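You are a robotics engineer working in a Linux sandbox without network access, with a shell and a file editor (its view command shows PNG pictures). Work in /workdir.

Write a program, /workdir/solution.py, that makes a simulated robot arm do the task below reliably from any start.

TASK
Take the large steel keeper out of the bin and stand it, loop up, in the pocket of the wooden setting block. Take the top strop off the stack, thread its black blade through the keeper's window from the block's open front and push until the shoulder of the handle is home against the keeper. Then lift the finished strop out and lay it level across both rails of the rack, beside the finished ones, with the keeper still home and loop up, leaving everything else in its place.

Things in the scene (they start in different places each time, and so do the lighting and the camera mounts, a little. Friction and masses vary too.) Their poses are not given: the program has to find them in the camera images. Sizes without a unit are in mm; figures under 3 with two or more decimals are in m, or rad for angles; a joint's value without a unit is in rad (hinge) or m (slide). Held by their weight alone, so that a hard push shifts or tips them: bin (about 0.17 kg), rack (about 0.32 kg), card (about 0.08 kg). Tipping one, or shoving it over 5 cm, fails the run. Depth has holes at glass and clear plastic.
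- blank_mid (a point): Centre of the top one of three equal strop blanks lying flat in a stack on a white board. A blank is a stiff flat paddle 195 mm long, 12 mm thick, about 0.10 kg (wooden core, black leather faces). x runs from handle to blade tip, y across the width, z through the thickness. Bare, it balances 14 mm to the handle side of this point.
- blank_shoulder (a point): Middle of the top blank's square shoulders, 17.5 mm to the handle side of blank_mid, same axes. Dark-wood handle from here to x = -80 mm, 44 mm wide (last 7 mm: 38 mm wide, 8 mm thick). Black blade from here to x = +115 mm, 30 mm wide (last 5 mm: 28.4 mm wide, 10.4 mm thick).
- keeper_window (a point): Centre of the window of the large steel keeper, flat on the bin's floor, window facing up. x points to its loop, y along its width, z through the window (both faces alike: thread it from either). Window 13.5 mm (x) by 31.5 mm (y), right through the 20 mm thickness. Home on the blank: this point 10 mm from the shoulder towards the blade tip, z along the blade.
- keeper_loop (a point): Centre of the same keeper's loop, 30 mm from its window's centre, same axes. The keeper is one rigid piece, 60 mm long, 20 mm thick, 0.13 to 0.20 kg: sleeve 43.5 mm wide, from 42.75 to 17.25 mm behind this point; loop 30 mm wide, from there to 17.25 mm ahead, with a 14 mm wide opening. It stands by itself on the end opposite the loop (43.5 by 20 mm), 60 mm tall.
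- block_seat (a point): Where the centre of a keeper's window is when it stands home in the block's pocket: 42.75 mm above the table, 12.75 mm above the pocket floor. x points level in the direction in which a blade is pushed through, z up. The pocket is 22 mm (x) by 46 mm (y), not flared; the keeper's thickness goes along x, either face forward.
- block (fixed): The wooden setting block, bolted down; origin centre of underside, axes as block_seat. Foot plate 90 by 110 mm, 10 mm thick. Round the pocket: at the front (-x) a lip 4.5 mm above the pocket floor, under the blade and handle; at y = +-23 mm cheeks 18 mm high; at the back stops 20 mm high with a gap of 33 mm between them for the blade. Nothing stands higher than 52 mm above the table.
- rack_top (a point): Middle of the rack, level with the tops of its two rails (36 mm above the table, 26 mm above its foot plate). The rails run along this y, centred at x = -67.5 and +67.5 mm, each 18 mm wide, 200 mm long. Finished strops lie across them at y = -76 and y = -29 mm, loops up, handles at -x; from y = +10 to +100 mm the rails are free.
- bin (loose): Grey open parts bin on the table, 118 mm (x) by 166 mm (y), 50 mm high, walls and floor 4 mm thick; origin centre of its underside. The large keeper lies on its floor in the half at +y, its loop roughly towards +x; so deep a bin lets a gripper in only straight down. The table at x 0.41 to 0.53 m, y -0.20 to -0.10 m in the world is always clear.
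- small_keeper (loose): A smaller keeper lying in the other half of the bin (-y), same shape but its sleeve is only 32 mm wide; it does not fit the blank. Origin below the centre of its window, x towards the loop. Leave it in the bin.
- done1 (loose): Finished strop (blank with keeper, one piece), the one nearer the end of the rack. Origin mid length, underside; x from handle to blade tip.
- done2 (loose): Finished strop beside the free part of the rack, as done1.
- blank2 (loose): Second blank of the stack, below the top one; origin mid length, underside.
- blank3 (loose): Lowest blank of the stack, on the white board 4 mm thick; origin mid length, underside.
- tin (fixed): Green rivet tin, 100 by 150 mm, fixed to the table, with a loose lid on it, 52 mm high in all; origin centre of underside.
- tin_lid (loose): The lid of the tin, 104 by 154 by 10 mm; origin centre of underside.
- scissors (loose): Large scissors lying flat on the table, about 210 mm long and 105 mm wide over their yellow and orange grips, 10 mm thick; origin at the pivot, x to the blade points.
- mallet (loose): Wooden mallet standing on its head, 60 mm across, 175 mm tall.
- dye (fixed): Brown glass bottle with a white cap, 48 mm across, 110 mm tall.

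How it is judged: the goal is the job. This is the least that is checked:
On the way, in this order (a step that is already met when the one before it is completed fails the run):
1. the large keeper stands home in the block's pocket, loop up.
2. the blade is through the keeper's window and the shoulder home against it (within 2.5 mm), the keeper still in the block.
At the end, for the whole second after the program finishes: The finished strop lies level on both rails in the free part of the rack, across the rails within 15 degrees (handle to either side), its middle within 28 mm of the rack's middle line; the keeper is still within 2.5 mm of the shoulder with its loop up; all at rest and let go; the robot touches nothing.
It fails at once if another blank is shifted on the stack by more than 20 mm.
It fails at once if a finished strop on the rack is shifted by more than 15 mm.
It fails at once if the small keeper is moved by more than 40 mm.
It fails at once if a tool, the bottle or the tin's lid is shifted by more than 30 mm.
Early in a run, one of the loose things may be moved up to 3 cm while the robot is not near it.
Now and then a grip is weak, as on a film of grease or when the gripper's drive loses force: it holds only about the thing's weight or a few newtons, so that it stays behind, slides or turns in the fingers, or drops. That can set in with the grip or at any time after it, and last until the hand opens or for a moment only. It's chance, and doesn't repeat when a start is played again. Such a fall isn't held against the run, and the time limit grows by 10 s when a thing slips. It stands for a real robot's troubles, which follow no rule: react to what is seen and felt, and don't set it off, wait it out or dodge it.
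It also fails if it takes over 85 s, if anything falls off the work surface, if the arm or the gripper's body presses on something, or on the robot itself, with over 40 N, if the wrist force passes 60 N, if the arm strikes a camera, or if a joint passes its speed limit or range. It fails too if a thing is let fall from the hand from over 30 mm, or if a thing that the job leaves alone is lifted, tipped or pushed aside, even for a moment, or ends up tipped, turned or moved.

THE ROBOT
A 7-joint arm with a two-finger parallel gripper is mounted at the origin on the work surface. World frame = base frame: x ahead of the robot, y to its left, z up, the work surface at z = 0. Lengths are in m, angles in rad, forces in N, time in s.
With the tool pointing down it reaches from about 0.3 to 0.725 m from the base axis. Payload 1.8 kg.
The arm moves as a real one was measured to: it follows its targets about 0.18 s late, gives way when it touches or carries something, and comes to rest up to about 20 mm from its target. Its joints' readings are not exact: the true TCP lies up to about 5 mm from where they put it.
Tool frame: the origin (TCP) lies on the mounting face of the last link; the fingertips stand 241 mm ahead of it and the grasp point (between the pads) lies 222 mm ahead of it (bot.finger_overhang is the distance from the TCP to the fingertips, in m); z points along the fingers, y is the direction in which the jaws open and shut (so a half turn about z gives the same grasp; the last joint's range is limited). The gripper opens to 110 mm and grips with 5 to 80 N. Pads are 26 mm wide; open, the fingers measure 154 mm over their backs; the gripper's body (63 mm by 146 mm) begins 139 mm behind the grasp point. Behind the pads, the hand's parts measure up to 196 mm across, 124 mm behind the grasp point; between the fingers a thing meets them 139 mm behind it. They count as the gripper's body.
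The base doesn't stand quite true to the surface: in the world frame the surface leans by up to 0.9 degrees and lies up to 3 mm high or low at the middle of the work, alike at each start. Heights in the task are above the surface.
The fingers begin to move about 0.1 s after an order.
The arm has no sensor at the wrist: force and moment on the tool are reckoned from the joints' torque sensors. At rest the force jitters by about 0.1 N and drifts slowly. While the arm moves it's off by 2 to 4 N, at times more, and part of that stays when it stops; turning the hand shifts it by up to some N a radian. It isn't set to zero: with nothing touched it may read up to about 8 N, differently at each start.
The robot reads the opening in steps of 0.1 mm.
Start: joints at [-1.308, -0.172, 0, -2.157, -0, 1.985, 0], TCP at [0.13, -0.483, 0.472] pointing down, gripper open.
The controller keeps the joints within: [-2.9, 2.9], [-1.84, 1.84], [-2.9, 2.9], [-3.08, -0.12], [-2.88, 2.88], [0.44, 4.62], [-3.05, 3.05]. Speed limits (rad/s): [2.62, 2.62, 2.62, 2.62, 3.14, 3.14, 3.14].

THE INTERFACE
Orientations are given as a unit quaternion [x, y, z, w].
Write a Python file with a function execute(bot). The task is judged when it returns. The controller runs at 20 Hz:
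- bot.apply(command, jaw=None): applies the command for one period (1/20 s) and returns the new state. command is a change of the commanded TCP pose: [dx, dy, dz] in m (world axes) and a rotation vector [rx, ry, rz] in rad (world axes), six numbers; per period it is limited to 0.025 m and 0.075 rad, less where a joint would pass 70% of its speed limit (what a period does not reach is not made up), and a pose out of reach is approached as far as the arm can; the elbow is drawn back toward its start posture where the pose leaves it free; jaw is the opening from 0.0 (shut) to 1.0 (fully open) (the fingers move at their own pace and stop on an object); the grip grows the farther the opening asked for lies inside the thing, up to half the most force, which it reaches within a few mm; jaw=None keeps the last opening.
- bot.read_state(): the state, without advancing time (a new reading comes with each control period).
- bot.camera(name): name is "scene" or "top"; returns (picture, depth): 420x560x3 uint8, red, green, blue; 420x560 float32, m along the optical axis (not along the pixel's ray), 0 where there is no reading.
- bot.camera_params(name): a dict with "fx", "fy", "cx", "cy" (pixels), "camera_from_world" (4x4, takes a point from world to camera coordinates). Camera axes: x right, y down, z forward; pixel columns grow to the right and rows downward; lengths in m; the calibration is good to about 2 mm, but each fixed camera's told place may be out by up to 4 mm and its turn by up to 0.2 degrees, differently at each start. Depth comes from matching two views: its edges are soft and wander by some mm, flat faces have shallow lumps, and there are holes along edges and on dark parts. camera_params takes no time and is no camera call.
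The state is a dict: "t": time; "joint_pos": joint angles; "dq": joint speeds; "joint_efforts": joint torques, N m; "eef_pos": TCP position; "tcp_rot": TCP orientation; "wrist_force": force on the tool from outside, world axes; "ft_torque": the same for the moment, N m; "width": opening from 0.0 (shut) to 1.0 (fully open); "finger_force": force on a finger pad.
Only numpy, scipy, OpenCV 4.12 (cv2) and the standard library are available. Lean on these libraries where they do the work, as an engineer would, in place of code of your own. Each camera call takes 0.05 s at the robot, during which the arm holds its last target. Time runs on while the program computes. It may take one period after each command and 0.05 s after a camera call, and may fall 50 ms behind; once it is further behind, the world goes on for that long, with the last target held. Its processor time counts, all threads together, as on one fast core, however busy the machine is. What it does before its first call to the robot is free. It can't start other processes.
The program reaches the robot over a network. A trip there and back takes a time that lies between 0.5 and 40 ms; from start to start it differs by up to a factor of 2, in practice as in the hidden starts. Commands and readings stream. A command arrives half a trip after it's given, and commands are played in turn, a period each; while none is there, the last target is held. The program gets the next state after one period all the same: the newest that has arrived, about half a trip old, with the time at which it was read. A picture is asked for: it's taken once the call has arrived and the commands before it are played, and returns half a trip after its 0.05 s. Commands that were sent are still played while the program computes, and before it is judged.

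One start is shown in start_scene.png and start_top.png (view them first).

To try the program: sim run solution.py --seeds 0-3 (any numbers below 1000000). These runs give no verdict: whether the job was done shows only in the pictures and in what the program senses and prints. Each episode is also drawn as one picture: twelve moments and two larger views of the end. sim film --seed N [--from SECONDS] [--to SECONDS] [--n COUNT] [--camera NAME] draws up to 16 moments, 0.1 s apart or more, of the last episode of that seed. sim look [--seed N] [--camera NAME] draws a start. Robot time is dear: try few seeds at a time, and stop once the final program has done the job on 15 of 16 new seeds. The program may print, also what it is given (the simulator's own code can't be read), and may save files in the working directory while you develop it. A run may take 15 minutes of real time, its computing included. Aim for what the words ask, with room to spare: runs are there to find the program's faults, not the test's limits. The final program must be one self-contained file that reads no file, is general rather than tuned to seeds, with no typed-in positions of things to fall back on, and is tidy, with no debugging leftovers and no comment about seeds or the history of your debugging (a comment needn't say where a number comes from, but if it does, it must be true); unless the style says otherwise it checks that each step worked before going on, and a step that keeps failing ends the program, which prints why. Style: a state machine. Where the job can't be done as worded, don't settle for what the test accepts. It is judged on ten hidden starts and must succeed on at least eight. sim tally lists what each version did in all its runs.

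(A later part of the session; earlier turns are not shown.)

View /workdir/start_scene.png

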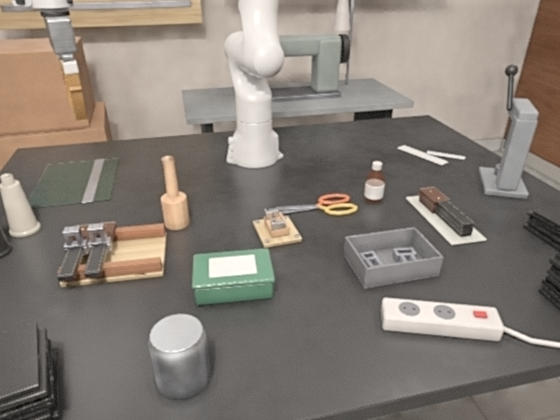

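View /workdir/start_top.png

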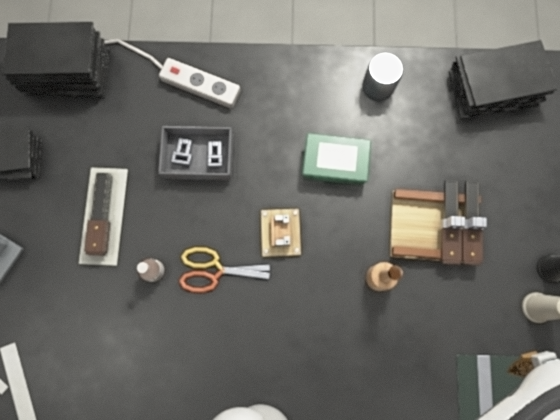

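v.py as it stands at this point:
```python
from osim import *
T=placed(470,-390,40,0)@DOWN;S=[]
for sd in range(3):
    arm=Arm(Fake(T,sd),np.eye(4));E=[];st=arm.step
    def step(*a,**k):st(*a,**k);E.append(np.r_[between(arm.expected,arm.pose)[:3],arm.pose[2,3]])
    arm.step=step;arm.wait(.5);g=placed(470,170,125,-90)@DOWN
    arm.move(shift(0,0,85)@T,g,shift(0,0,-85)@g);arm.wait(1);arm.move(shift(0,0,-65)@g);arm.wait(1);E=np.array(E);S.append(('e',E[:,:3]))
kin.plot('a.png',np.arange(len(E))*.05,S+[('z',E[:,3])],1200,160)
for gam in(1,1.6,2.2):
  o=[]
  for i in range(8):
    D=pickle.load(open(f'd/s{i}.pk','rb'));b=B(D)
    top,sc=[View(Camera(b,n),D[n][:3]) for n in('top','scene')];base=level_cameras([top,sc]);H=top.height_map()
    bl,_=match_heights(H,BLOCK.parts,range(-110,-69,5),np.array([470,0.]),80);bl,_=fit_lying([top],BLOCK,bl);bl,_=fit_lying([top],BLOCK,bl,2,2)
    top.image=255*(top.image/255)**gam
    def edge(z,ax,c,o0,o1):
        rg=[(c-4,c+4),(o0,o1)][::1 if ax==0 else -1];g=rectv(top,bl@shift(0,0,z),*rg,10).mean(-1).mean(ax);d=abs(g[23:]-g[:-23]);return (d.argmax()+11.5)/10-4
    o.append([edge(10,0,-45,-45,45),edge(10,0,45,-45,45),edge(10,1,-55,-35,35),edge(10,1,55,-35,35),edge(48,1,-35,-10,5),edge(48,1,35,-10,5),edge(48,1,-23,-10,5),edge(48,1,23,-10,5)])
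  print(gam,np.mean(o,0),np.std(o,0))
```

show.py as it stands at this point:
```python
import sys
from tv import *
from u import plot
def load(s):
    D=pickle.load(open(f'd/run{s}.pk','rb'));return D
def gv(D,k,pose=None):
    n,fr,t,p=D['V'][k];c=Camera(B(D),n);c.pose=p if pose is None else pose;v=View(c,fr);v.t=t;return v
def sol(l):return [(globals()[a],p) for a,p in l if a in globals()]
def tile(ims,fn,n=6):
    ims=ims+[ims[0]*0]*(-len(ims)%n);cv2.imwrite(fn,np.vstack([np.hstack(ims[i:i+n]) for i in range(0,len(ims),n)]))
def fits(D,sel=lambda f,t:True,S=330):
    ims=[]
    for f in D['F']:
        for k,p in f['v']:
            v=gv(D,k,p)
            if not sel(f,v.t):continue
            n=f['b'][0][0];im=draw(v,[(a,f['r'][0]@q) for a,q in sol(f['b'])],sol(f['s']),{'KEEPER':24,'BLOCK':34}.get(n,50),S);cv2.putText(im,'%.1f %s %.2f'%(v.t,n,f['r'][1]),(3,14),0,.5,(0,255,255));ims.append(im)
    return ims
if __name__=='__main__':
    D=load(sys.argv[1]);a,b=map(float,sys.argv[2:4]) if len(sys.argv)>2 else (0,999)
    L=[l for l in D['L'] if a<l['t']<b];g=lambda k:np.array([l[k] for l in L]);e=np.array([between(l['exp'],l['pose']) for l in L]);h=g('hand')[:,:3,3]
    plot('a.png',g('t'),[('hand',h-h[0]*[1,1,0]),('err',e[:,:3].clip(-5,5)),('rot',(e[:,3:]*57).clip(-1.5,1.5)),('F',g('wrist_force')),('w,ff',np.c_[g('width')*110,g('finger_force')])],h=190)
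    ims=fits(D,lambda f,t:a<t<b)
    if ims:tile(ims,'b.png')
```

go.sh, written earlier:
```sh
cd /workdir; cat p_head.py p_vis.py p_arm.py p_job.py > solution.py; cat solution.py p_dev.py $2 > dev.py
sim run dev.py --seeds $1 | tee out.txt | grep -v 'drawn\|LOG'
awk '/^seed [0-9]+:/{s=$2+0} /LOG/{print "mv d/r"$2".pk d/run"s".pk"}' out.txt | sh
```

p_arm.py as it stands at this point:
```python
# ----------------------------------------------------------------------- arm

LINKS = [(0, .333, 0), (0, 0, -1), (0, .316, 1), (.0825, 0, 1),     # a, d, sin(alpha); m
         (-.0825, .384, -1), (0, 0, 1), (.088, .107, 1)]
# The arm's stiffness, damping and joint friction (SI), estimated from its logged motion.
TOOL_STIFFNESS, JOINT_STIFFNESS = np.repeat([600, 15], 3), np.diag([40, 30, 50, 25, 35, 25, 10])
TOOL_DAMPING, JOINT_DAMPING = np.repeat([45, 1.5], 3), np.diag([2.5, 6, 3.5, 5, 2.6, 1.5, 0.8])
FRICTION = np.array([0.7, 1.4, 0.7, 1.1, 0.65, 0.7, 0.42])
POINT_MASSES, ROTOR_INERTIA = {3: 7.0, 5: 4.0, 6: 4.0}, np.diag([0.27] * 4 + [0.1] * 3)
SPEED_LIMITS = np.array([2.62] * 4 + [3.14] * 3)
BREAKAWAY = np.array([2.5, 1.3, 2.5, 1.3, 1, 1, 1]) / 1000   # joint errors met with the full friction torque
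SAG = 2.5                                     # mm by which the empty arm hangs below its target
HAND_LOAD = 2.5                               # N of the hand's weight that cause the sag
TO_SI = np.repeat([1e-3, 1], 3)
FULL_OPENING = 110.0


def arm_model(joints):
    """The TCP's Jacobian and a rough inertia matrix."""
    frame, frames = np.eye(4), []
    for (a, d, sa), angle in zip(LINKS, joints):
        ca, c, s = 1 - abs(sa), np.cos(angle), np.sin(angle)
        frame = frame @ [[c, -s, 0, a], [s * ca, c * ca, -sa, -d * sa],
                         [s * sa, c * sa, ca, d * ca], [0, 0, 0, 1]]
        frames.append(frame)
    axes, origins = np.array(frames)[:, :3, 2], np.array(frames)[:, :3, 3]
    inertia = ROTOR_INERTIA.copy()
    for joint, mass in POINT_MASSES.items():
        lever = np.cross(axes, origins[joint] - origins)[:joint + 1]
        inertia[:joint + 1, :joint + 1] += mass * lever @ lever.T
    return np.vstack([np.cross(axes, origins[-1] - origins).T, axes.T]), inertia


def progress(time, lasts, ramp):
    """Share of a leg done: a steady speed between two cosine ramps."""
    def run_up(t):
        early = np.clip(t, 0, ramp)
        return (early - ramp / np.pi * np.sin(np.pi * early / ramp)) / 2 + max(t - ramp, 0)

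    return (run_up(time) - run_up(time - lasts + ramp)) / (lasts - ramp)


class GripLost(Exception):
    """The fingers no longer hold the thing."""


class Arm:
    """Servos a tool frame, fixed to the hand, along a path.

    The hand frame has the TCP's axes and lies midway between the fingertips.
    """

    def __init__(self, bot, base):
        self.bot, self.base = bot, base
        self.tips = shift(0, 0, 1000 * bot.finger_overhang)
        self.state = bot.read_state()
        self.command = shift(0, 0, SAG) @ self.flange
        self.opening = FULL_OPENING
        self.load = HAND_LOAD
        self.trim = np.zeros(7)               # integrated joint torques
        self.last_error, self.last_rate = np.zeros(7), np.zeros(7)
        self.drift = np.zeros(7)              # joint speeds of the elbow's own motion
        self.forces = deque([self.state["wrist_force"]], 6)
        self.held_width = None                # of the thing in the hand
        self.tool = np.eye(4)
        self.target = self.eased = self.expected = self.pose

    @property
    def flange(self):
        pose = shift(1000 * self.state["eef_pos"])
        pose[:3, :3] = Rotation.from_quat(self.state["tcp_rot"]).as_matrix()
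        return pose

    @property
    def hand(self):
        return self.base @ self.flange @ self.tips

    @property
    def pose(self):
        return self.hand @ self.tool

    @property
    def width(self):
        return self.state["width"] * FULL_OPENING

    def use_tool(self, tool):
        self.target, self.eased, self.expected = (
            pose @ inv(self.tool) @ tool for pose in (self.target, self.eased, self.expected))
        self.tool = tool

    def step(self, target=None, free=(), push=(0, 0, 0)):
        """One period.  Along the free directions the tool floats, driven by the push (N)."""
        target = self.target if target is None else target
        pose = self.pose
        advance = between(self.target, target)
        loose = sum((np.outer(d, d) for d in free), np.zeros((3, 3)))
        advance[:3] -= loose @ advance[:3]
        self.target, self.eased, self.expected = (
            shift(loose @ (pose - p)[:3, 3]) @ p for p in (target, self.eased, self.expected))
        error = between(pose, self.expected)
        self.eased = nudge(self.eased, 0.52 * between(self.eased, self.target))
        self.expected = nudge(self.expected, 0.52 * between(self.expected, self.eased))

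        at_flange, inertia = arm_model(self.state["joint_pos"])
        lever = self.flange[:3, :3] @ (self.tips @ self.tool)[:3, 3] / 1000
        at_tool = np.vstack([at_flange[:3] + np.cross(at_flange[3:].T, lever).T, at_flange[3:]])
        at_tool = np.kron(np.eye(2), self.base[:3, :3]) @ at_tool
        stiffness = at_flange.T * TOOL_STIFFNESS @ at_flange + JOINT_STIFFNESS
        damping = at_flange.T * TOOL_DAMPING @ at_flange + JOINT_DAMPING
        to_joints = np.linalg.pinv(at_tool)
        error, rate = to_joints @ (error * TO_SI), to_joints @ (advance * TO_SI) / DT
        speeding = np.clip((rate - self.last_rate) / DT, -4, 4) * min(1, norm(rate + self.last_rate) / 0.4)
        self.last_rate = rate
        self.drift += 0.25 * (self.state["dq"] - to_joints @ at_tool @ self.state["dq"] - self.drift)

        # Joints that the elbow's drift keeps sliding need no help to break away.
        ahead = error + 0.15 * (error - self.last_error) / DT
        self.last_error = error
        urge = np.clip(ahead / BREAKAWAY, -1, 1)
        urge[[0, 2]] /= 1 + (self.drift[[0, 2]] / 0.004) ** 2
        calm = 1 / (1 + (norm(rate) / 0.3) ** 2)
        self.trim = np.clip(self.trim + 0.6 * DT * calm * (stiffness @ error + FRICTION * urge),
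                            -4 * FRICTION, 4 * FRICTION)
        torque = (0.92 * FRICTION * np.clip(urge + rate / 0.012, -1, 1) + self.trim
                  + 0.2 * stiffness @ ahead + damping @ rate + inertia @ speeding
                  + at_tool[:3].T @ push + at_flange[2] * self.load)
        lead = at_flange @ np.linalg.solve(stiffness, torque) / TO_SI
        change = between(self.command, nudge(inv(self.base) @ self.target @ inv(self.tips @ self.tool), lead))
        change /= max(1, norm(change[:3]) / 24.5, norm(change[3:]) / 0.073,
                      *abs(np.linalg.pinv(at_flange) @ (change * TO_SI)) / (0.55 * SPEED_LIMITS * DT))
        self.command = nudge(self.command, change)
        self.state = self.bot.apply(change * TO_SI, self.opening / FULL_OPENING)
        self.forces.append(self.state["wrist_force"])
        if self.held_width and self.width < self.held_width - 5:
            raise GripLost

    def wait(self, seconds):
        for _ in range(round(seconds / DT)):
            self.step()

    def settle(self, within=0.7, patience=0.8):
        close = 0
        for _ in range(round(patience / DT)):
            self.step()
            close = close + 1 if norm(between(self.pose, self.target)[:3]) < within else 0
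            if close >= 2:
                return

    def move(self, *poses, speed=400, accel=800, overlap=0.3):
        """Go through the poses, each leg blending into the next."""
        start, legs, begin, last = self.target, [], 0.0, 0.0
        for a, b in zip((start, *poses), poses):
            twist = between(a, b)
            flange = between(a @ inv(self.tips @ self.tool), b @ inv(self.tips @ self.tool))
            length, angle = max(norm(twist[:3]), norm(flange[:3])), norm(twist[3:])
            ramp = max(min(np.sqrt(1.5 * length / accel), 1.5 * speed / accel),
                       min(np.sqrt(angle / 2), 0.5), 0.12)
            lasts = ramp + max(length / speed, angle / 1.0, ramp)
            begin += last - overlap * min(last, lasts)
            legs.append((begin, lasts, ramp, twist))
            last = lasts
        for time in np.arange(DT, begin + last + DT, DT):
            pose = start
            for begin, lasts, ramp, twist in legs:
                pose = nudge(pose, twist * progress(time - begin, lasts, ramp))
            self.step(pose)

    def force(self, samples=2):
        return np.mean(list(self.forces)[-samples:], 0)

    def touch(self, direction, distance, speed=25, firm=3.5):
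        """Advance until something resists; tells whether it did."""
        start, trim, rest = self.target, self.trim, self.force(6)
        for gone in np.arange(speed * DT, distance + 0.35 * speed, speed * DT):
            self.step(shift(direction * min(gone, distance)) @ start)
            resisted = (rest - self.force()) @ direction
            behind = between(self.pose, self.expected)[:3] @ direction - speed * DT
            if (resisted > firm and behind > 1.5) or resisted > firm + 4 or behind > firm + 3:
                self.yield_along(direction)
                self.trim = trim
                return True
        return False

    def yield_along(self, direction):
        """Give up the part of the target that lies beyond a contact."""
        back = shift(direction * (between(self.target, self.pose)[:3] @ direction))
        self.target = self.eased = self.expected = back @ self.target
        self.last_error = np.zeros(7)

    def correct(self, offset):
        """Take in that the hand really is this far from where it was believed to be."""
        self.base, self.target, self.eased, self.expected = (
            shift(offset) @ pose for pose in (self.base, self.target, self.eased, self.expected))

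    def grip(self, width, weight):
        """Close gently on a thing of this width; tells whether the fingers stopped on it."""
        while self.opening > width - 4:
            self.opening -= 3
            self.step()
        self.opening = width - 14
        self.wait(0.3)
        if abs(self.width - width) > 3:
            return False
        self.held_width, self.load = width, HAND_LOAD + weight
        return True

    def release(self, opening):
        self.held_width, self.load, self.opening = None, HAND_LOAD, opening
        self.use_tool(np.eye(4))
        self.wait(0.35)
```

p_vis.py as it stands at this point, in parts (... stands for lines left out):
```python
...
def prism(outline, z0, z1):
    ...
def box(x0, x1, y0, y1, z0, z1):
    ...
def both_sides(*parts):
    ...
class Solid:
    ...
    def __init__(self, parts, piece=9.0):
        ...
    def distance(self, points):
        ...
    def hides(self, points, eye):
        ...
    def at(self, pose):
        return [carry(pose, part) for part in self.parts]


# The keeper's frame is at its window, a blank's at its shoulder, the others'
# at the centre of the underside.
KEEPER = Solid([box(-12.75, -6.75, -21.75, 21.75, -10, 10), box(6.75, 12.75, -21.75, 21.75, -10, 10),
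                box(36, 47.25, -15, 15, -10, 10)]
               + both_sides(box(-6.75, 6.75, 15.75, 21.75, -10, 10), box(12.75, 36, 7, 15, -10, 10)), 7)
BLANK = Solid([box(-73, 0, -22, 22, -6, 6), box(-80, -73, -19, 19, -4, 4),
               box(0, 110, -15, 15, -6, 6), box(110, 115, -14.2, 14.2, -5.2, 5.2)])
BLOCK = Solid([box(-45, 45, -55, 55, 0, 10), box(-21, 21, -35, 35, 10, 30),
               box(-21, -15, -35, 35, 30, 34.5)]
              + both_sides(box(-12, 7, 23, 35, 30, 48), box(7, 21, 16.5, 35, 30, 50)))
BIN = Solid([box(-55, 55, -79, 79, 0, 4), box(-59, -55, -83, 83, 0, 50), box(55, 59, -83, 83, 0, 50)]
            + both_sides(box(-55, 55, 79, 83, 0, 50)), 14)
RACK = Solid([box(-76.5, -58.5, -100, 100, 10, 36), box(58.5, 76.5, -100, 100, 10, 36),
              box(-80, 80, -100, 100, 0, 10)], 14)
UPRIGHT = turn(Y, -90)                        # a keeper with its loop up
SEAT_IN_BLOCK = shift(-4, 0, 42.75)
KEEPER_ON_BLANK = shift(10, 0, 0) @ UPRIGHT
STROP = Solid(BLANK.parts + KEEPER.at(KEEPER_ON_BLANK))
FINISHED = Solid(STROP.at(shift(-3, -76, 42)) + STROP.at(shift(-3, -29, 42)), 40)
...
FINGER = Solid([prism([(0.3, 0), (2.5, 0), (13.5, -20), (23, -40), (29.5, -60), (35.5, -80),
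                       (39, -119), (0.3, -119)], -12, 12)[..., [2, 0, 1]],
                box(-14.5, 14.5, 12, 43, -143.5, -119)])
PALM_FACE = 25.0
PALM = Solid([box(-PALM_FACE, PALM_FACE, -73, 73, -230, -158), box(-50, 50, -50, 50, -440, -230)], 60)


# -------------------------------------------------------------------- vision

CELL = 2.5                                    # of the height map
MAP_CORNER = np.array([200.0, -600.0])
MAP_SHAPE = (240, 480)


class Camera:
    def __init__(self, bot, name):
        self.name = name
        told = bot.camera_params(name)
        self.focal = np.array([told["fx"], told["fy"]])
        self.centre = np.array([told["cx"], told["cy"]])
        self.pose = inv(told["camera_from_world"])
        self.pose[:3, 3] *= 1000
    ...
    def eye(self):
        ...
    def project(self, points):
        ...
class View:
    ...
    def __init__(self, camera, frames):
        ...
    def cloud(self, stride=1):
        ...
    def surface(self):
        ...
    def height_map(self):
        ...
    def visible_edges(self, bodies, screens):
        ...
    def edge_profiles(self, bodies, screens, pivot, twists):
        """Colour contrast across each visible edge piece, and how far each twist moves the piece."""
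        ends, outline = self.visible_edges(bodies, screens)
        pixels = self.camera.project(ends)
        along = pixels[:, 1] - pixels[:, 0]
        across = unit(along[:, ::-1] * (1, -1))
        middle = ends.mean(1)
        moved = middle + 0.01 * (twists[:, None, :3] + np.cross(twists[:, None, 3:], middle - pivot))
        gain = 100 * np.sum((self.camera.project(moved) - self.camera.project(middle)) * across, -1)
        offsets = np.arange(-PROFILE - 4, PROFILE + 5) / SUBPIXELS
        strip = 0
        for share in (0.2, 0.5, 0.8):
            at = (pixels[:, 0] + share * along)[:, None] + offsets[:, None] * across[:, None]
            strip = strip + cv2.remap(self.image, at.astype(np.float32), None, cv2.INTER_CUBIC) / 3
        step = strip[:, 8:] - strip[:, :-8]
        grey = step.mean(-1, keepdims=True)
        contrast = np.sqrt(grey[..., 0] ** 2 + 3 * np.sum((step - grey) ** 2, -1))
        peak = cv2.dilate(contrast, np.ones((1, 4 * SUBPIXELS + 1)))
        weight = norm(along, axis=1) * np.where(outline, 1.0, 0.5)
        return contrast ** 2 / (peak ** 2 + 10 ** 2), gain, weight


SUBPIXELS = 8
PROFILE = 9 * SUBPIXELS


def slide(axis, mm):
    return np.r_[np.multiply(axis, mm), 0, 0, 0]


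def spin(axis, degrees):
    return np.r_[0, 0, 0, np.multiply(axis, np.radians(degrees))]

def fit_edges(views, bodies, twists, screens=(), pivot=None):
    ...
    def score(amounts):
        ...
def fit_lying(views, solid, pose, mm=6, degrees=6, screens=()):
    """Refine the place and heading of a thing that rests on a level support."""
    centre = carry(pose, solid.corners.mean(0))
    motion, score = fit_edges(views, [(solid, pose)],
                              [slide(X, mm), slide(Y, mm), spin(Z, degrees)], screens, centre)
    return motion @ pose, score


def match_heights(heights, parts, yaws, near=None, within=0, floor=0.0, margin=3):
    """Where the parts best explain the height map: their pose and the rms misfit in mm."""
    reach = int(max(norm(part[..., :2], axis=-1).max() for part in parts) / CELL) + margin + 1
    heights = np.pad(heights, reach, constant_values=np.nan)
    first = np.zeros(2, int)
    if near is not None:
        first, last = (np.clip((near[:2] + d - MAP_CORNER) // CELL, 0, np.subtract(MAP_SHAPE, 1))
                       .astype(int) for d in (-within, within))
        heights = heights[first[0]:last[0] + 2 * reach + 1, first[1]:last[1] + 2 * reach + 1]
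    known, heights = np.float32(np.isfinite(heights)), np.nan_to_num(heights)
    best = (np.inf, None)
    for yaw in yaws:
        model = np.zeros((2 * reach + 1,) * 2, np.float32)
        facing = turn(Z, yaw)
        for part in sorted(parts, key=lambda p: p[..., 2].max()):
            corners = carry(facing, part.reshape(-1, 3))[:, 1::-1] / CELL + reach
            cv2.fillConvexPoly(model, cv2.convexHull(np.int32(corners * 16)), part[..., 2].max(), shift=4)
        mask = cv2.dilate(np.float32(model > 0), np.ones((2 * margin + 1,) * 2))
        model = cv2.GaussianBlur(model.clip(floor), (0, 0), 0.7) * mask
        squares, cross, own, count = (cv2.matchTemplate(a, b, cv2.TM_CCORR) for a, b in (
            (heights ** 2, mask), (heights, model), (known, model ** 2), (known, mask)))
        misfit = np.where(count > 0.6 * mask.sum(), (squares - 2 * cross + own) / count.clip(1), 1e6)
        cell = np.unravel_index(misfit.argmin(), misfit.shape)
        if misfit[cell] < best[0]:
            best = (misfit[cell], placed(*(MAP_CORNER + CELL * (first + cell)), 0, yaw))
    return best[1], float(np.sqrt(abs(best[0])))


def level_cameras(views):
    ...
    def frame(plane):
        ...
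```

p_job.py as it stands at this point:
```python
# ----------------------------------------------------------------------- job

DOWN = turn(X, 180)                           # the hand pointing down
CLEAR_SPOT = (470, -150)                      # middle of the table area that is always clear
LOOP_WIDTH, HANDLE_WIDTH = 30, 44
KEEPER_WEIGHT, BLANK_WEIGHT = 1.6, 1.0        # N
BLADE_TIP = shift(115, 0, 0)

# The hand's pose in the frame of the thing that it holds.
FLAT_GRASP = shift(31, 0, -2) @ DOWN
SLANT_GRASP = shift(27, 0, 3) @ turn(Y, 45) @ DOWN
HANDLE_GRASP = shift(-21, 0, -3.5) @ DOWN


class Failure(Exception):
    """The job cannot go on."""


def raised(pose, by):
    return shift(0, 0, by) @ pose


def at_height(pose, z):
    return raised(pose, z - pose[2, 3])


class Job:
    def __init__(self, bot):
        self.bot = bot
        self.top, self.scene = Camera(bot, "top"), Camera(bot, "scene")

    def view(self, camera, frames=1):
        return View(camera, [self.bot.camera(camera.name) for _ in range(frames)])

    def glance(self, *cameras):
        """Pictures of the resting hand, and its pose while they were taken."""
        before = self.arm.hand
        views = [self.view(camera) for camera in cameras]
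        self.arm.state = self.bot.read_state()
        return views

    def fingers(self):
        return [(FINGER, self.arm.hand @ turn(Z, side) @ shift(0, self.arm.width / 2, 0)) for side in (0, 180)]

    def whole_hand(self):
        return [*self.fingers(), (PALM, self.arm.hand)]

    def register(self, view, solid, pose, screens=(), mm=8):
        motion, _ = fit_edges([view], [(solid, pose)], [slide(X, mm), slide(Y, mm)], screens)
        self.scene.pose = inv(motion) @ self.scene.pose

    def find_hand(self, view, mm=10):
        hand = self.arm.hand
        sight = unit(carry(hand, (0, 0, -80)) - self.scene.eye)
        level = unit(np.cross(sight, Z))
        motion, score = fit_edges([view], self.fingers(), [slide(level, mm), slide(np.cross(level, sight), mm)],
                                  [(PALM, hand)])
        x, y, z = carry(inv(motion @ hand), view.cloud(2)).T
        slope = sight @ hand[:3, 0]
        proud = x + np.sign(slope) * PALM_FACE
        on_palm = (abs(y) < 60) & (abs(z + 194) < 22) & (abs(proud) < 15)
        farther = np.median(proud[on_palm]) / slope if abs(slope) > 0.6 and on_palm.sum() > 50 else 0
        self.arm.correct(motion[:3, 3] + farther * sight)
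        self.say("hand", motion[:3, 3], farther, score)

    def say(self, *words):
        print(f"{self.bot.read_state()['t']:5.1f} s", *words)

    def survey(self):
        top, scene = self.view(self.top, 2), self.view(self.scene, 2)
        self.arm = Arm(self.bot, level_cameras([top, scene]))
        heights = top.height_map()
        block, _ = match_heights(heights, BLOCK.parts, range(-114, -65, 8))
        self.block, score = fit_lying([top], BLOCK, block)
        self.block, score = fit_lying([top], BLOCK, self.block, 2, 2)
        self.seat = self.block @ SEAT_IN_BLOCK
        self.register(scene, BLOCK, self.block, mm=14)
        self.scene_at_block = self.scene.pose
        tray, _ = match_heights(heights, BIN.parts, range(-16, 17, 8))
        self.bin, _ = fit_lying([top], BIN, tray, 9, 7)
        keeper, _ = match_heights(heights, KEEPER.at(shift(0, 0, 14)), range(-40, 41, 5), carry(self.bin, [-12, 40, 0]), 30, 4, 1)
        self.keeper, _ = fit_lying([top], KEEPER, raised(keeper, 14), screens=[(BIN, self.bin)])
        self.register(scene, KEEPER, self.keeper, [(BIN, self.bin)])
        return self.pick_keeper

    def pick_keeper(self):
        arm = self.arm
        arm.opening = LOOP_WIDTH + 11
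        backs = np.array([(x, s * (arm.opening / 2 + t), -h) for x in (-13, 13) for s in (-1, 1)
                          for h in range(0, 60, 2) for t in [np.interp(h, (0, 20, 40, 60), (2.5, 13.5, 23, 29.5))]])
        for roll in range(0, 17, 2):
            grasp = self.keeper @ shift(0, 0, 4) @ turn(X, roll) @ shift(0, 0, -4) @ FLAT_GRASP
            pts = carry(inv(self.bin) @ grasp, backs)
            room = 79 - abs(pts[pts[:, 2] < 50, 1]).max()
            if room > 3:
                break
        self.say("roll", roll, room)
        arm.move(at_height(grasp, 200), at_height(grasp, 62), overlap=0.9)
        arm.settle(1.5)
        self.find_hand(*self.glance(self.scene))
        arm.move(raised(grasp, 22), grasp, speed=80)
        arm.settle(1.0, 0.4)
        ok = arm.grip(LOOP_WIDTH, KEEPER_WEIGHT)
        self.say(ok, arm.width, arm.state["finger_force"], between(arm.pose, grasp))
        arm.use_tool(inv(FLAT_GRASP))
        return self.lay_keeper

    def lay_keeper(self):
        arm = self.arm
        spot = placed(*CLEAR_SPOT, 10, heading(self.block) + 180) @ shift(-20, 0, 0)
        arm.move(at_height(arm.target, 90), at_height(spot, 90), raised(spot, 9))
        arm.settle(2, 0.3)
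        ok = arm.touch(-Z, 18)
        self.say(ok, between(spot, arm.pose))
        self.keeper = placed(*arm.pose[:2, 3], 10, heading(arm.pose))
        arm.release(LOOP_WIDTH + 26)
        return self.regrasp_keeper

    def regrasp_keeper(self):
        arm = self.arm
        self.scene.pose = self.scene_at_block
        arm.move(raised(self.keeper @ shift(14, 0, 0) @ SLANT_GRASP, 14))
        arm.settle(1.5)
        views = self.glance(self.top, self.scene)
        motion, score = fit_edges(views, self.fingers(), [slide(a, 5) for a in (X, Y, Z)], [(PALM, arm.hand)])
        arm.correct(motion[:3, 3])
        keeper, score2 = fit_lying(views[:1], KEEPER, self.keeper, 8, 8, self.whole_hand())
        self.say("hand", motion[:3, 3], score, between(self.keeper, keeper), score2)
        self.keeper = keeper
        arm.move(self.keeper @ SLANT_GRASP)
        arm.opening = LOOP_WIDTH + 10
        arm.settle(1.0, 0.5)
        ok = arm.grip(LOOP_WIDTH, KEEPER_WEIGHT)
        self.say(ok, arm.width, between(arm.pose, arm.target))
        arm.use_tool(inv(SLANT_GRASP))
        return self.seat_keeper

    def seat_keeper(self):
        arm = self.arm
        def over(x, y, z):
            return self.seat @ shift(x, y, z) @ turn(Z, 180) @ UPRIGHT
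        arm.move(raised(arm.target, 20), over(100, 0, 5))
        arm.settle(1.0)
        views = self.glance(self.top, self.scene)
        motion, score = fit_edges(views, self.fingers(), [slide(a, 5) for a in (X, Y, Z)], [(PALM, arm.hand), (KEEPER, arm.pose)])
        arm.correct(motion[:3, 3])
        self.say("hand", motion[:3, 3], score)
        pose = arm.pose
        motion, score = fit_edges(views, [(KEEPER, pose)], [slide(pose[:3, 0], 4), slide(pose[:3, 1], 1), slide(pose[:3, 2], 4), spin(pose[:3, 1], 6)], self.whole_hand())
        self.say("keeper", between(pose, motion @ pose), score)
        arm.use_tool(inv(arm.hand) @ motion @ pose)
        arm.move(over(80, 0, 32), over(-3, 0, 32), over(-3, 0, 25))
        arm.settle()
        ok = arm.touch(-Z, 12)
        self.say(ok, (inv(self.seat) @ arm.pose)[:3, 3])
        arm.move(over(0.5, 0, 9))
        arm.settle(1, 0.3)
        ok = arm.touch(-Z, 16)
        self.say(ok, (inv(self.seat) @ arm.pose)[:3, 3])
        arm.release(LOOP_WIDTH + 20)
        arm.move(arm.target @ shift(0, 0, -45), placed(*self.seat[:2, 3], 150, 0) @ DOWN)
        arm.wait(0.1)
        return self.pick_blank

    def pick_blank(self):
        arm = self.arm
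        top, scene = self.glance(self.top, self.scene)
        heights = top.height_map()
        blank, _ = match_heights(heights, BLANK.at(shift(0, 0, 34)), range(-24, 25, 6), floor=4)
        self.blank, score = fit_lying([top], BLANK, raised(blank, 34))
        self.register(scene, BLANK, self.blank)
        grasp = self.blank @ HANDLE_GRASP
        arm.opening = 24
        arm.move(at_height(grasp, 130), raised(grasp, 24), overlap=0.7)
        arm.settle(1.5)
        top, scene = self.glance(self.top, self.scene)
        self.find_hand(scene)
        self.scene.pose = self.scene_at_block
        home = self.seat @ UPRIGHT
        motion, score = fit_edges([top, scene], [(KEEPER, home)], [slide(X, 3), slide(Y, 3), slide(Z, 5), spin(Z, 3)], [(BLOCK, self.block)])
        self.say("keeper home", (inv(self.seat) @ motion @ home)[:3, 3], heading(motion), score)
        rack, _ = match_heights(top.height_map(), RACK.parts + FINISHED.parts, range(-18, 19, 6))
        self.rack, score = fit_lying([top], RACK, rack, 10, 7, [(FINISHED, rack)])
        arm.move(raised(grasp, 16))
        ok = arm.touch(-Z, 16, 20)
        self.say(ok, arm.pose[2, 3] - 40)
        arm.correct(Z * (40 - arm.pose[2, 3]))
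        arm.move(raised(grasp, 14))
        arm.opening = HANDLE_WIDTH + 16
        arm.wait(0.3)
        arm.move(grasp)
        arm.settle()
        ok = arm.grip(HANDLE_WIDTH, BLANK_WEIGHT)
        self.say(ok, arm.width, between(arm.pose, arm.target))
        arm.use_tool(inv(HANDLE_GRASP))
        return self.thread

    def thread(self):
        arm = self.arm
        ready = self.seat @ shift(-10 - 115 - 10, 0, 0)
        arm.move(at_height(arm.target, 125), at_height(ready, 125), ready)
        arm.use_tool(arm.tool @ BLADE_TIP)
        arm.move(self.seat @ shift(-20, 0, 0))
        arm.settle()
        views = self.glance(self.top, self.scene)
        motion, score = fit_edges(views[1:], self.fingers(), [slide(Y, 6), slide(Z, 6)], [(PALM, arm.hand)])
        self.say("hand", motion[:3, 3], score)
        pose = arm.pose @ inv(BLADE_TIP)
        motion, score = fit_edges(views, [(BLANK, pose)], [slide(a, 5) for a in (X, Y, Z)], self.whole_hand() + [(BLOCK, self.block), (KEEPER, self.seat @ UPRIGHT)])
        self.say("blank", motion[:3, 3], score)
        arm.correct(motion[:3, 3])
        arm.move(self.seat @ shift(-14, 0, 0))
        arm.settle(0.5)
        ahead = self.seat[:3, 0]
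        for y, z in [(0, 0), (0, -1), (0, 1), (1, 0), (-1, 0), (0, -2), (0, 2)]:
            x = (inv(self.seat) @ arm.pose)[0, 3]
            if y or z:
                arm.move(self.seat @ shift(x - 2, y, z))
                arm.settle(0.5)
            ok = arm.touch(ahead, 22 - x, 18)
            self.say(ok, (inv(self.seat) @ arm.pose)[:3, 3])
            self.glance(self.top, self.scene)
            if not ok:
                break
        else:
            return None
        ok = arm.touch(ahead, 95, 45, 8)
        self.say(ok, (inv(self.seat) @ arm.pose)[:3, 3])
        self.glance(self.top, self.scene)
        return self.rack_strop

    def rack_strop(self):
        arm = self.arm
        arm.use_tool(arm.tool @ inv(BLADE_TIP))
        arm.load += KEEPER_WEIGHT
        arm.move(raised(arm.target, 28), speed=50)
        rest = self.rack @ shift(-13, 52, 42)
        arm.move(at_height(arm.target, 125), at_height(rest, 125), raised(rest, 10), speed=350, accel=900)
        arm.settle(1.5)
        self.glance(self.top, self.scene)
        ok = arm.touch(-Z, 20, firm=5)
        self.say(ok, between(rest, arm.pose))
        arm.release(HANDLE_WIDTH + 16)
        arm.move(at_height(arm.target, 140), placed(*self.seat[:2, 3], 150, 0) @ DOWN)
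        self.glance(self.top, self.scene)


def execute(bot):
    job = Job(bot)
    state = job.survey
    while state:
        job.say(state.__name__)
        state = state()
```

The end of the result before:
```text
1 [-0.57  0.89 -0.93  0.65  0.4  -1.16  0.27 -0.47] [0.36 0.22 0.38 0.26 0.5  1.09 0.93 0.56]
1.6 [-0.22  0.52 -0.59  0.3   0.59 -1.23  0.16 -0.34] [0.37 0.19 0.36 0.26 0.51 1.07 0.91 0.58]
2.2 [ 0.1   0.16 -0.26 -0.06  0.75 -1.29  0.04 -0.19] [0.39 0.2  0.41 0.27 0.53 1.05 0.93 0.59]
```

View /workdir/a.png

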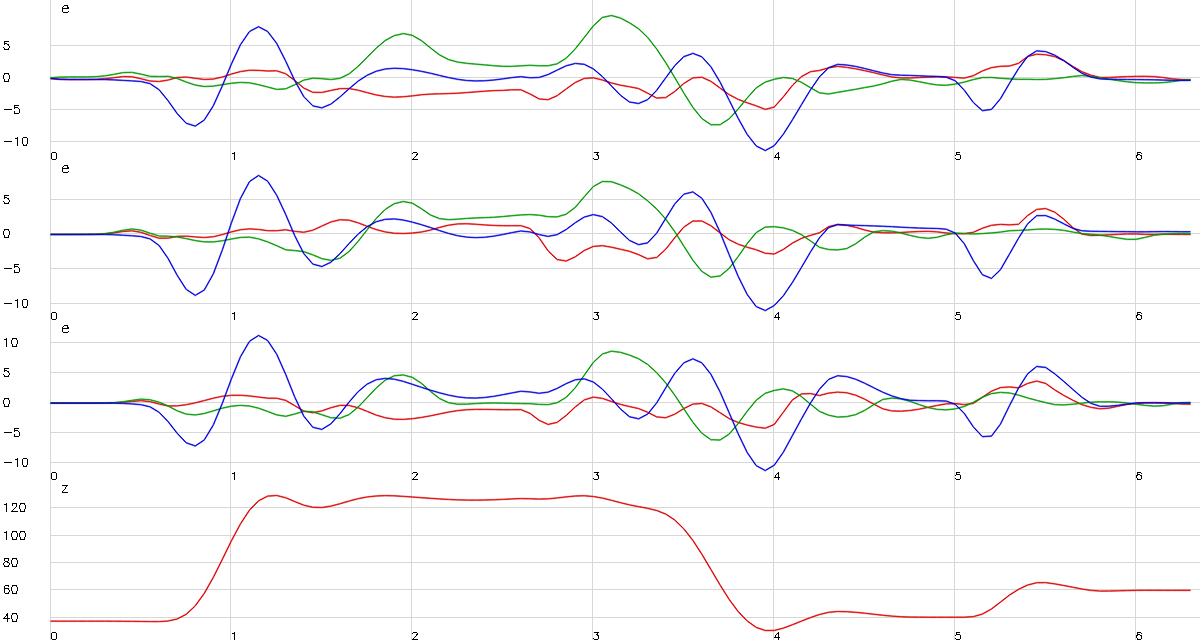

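```bash
cd /workdir; python3 - <<'E'
s=open('p_arm.py').read()
s=s.replace(" * min(1, norm(rate + self.last_rate) / 0.4)","").replace("0.5), 0.12)","0.5), 0.2)")
open('p_arm.py','w').write(s)
s=open('p_vis.py').read()
s=s.replace("""        step = strip[:, 8:] - strip[:, :-8]
""","""        # Blur spreads an edge evenly only in linear light.
        strip = strip.clip(1) / 255
        light = strip ** GAMMA
        slope = GAMMA * cv2.blur(strip.mean(-1), (8 * SUBPIXELS + 1, 1)) ** (GAMMA - 1)
        step = light[:, 8:] - light[:, :-8]
""").replace("(peak ** 2 + 10 ** 2)","(peak ** 2 + (slope[:, 4:-4] * 10 / 255) ** 2)")
s=s.replace("SUBPIXELS = 8\nPROFILE = 9 * SUBPIXELS\n\n\n","").replace("MAP_SHAPE = (240, 480)\n","MAP_SHAPE = (240, 480)\nSUBPIXELS = 8\nPROFILE = 9 * SUBPIXELS                       # samples to either side of an edge\nGAMMA = 2.2\n")
s=s.replace("def match_heights",'''def fit_rivets(view, blank):
    """Shift a blank's pose onto the two bright rivets of its handle; also gives their contrast."""
    x, y = np.mgrid[-80:4:0.5, -20:20:0.5]
    pixels = view.camera.project(carry(blank, np.dstack([x, y, np.full_like(x, 6)])))
    face = cv2.remap(view.image, np.float32(pixels), None, cv2.INTER_CUBIC)[..., 0]
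    spots = cv2.GaussianBlur(cv2.morphologyEx(face, cv2.MORPH_TOPHAT, np.ones((21, 21))), (0, 0), 3)
    apart = 2 * (RIVETS[1] - RIVETS[0])
    pairs = np.sqrt(spots[:-apart] * spots[apart:])
    best = np.unravel_index(pairs.argmax(), pairs.shape)
    return blank @ shift(x[best] - RIVETS[0], y[best], 0), float(pairs[best])


def match_heights''').replace("BLOCK = Solid","RIVETS = (-58, -18)                           # along the handle\nBLOCK = Solid")
open('p_vis.py','w').write(s)
s=open('p_job.py').read()
s=s.replace("""        self.register(scene, BLANK, self.blank)
""","""        self.blank, c1 = fit_rivets(top, self.blank)
        seen, c2 = fit_rivets(scene, self.blank)
        self.say("rivets", c1, c2, between(self.blank, seen))
        self.scene.pose = self.blank @ inv(seen) @ self.scene.pose
""").replace("at_height(grasp, 62), overlap=0.9","at_height(grasp, 68), overlap=0.7").replace("-10 - 115 - 10","-10 - 115 - 25").replace("raised(grasp, 24), overlap=0.7","raised(grasp, 28), overlap=0.5").replace("raised(spot, 9)","raised(spot, 12)").replace("arm.touch(-Z, 18)","arm.touch(-Z, 22)")
open('p_job.py','w').write(s)
E
sed -i '/^for gam/,$d' v.py; python3 v.py; cp a.png c.png; sh go.sh 1; python3 show.py 1
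```

View /workdir/a.png

View /workdir/b.png

```text
seed 1: ran (52.02 s, 0.62 s of it while the program computed)
  peaks (forces smoothed over 0.04 s; joint_speed as a share of its limit): {'wrist_N': 8.64, 'joint_speed': 0.6}
  printed:
      0.0 s survey
      0.5 s pick_keeper
      0.5 s roll 14 4.220656420325383
      4.1 s hand [ 1.13  4.01 -0.9 ] 5.852349794649168 0.5633191466331482
      5.9 s True 29.077828054298642 38.0978239304477 [-0.09 -1.15  0.43 -0.   -0.   -0.  ]
      5.9 s lay_keeper
     10.3 s True [-0.36  0.31  2.12 -0.    0.   -0.  ]
     10.6 s regrasp_keeper
     13.0 s hand [-0.46  5.49  0.21] 0.6002389788627625 [3.52 2.33 0.   0.   0.   0.01] 0.5804542899131775
     14.5 s True 27.360633484162896 [-0.44 -0.35 -0.3   0.    0.   -0.  ]
     14.5 s seat_keeper
     18.0 s hand [-0.12 -4.5   1.44] 0.5986995697021484
     18.0 s keeper [ 0.51 -2.09 -2.05 -0.05 -0.01 -0.  ] 0.6413684487342834
     21.0 s False [-2.59  0.67 12.79]
     21.9 s True [-0.13  0.77  3.99]
     25.3 s pick_blank
     25.6 s rivets 48.62477493286133 47.038055419921875 [ 21.67 -19.27   0.     0.     0.     0.  ]
     28.0 s hand [ 4.35  2.95 -9.78] 0 0.24644404649734497
     28.0 s keeper home [-3.42 -2.93 -8.92] -2.0034077699999995 0.41575127840042114
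     29.6 s True -6.82574753921017
     32.1 s True 41.21266968325792 [-0.18  0.37 -0.68  0.    0.    0.  ]
     32.1 s thread
     36.8 s hand [ 0.   -5.33  6.27] 0.516914427280426
     36.8 s blank [-5.16 -2.35  2.12] 0.5734992027282715
     40.4 s False [21.91 -0.11  0.18]
     42.7 s True [105.14   0.44  -0.32]
     42.8 s rack_strop
     47.7 s True [ 0.45  0.35  0.49 -0.   -0.    0.  ]
1 run
```

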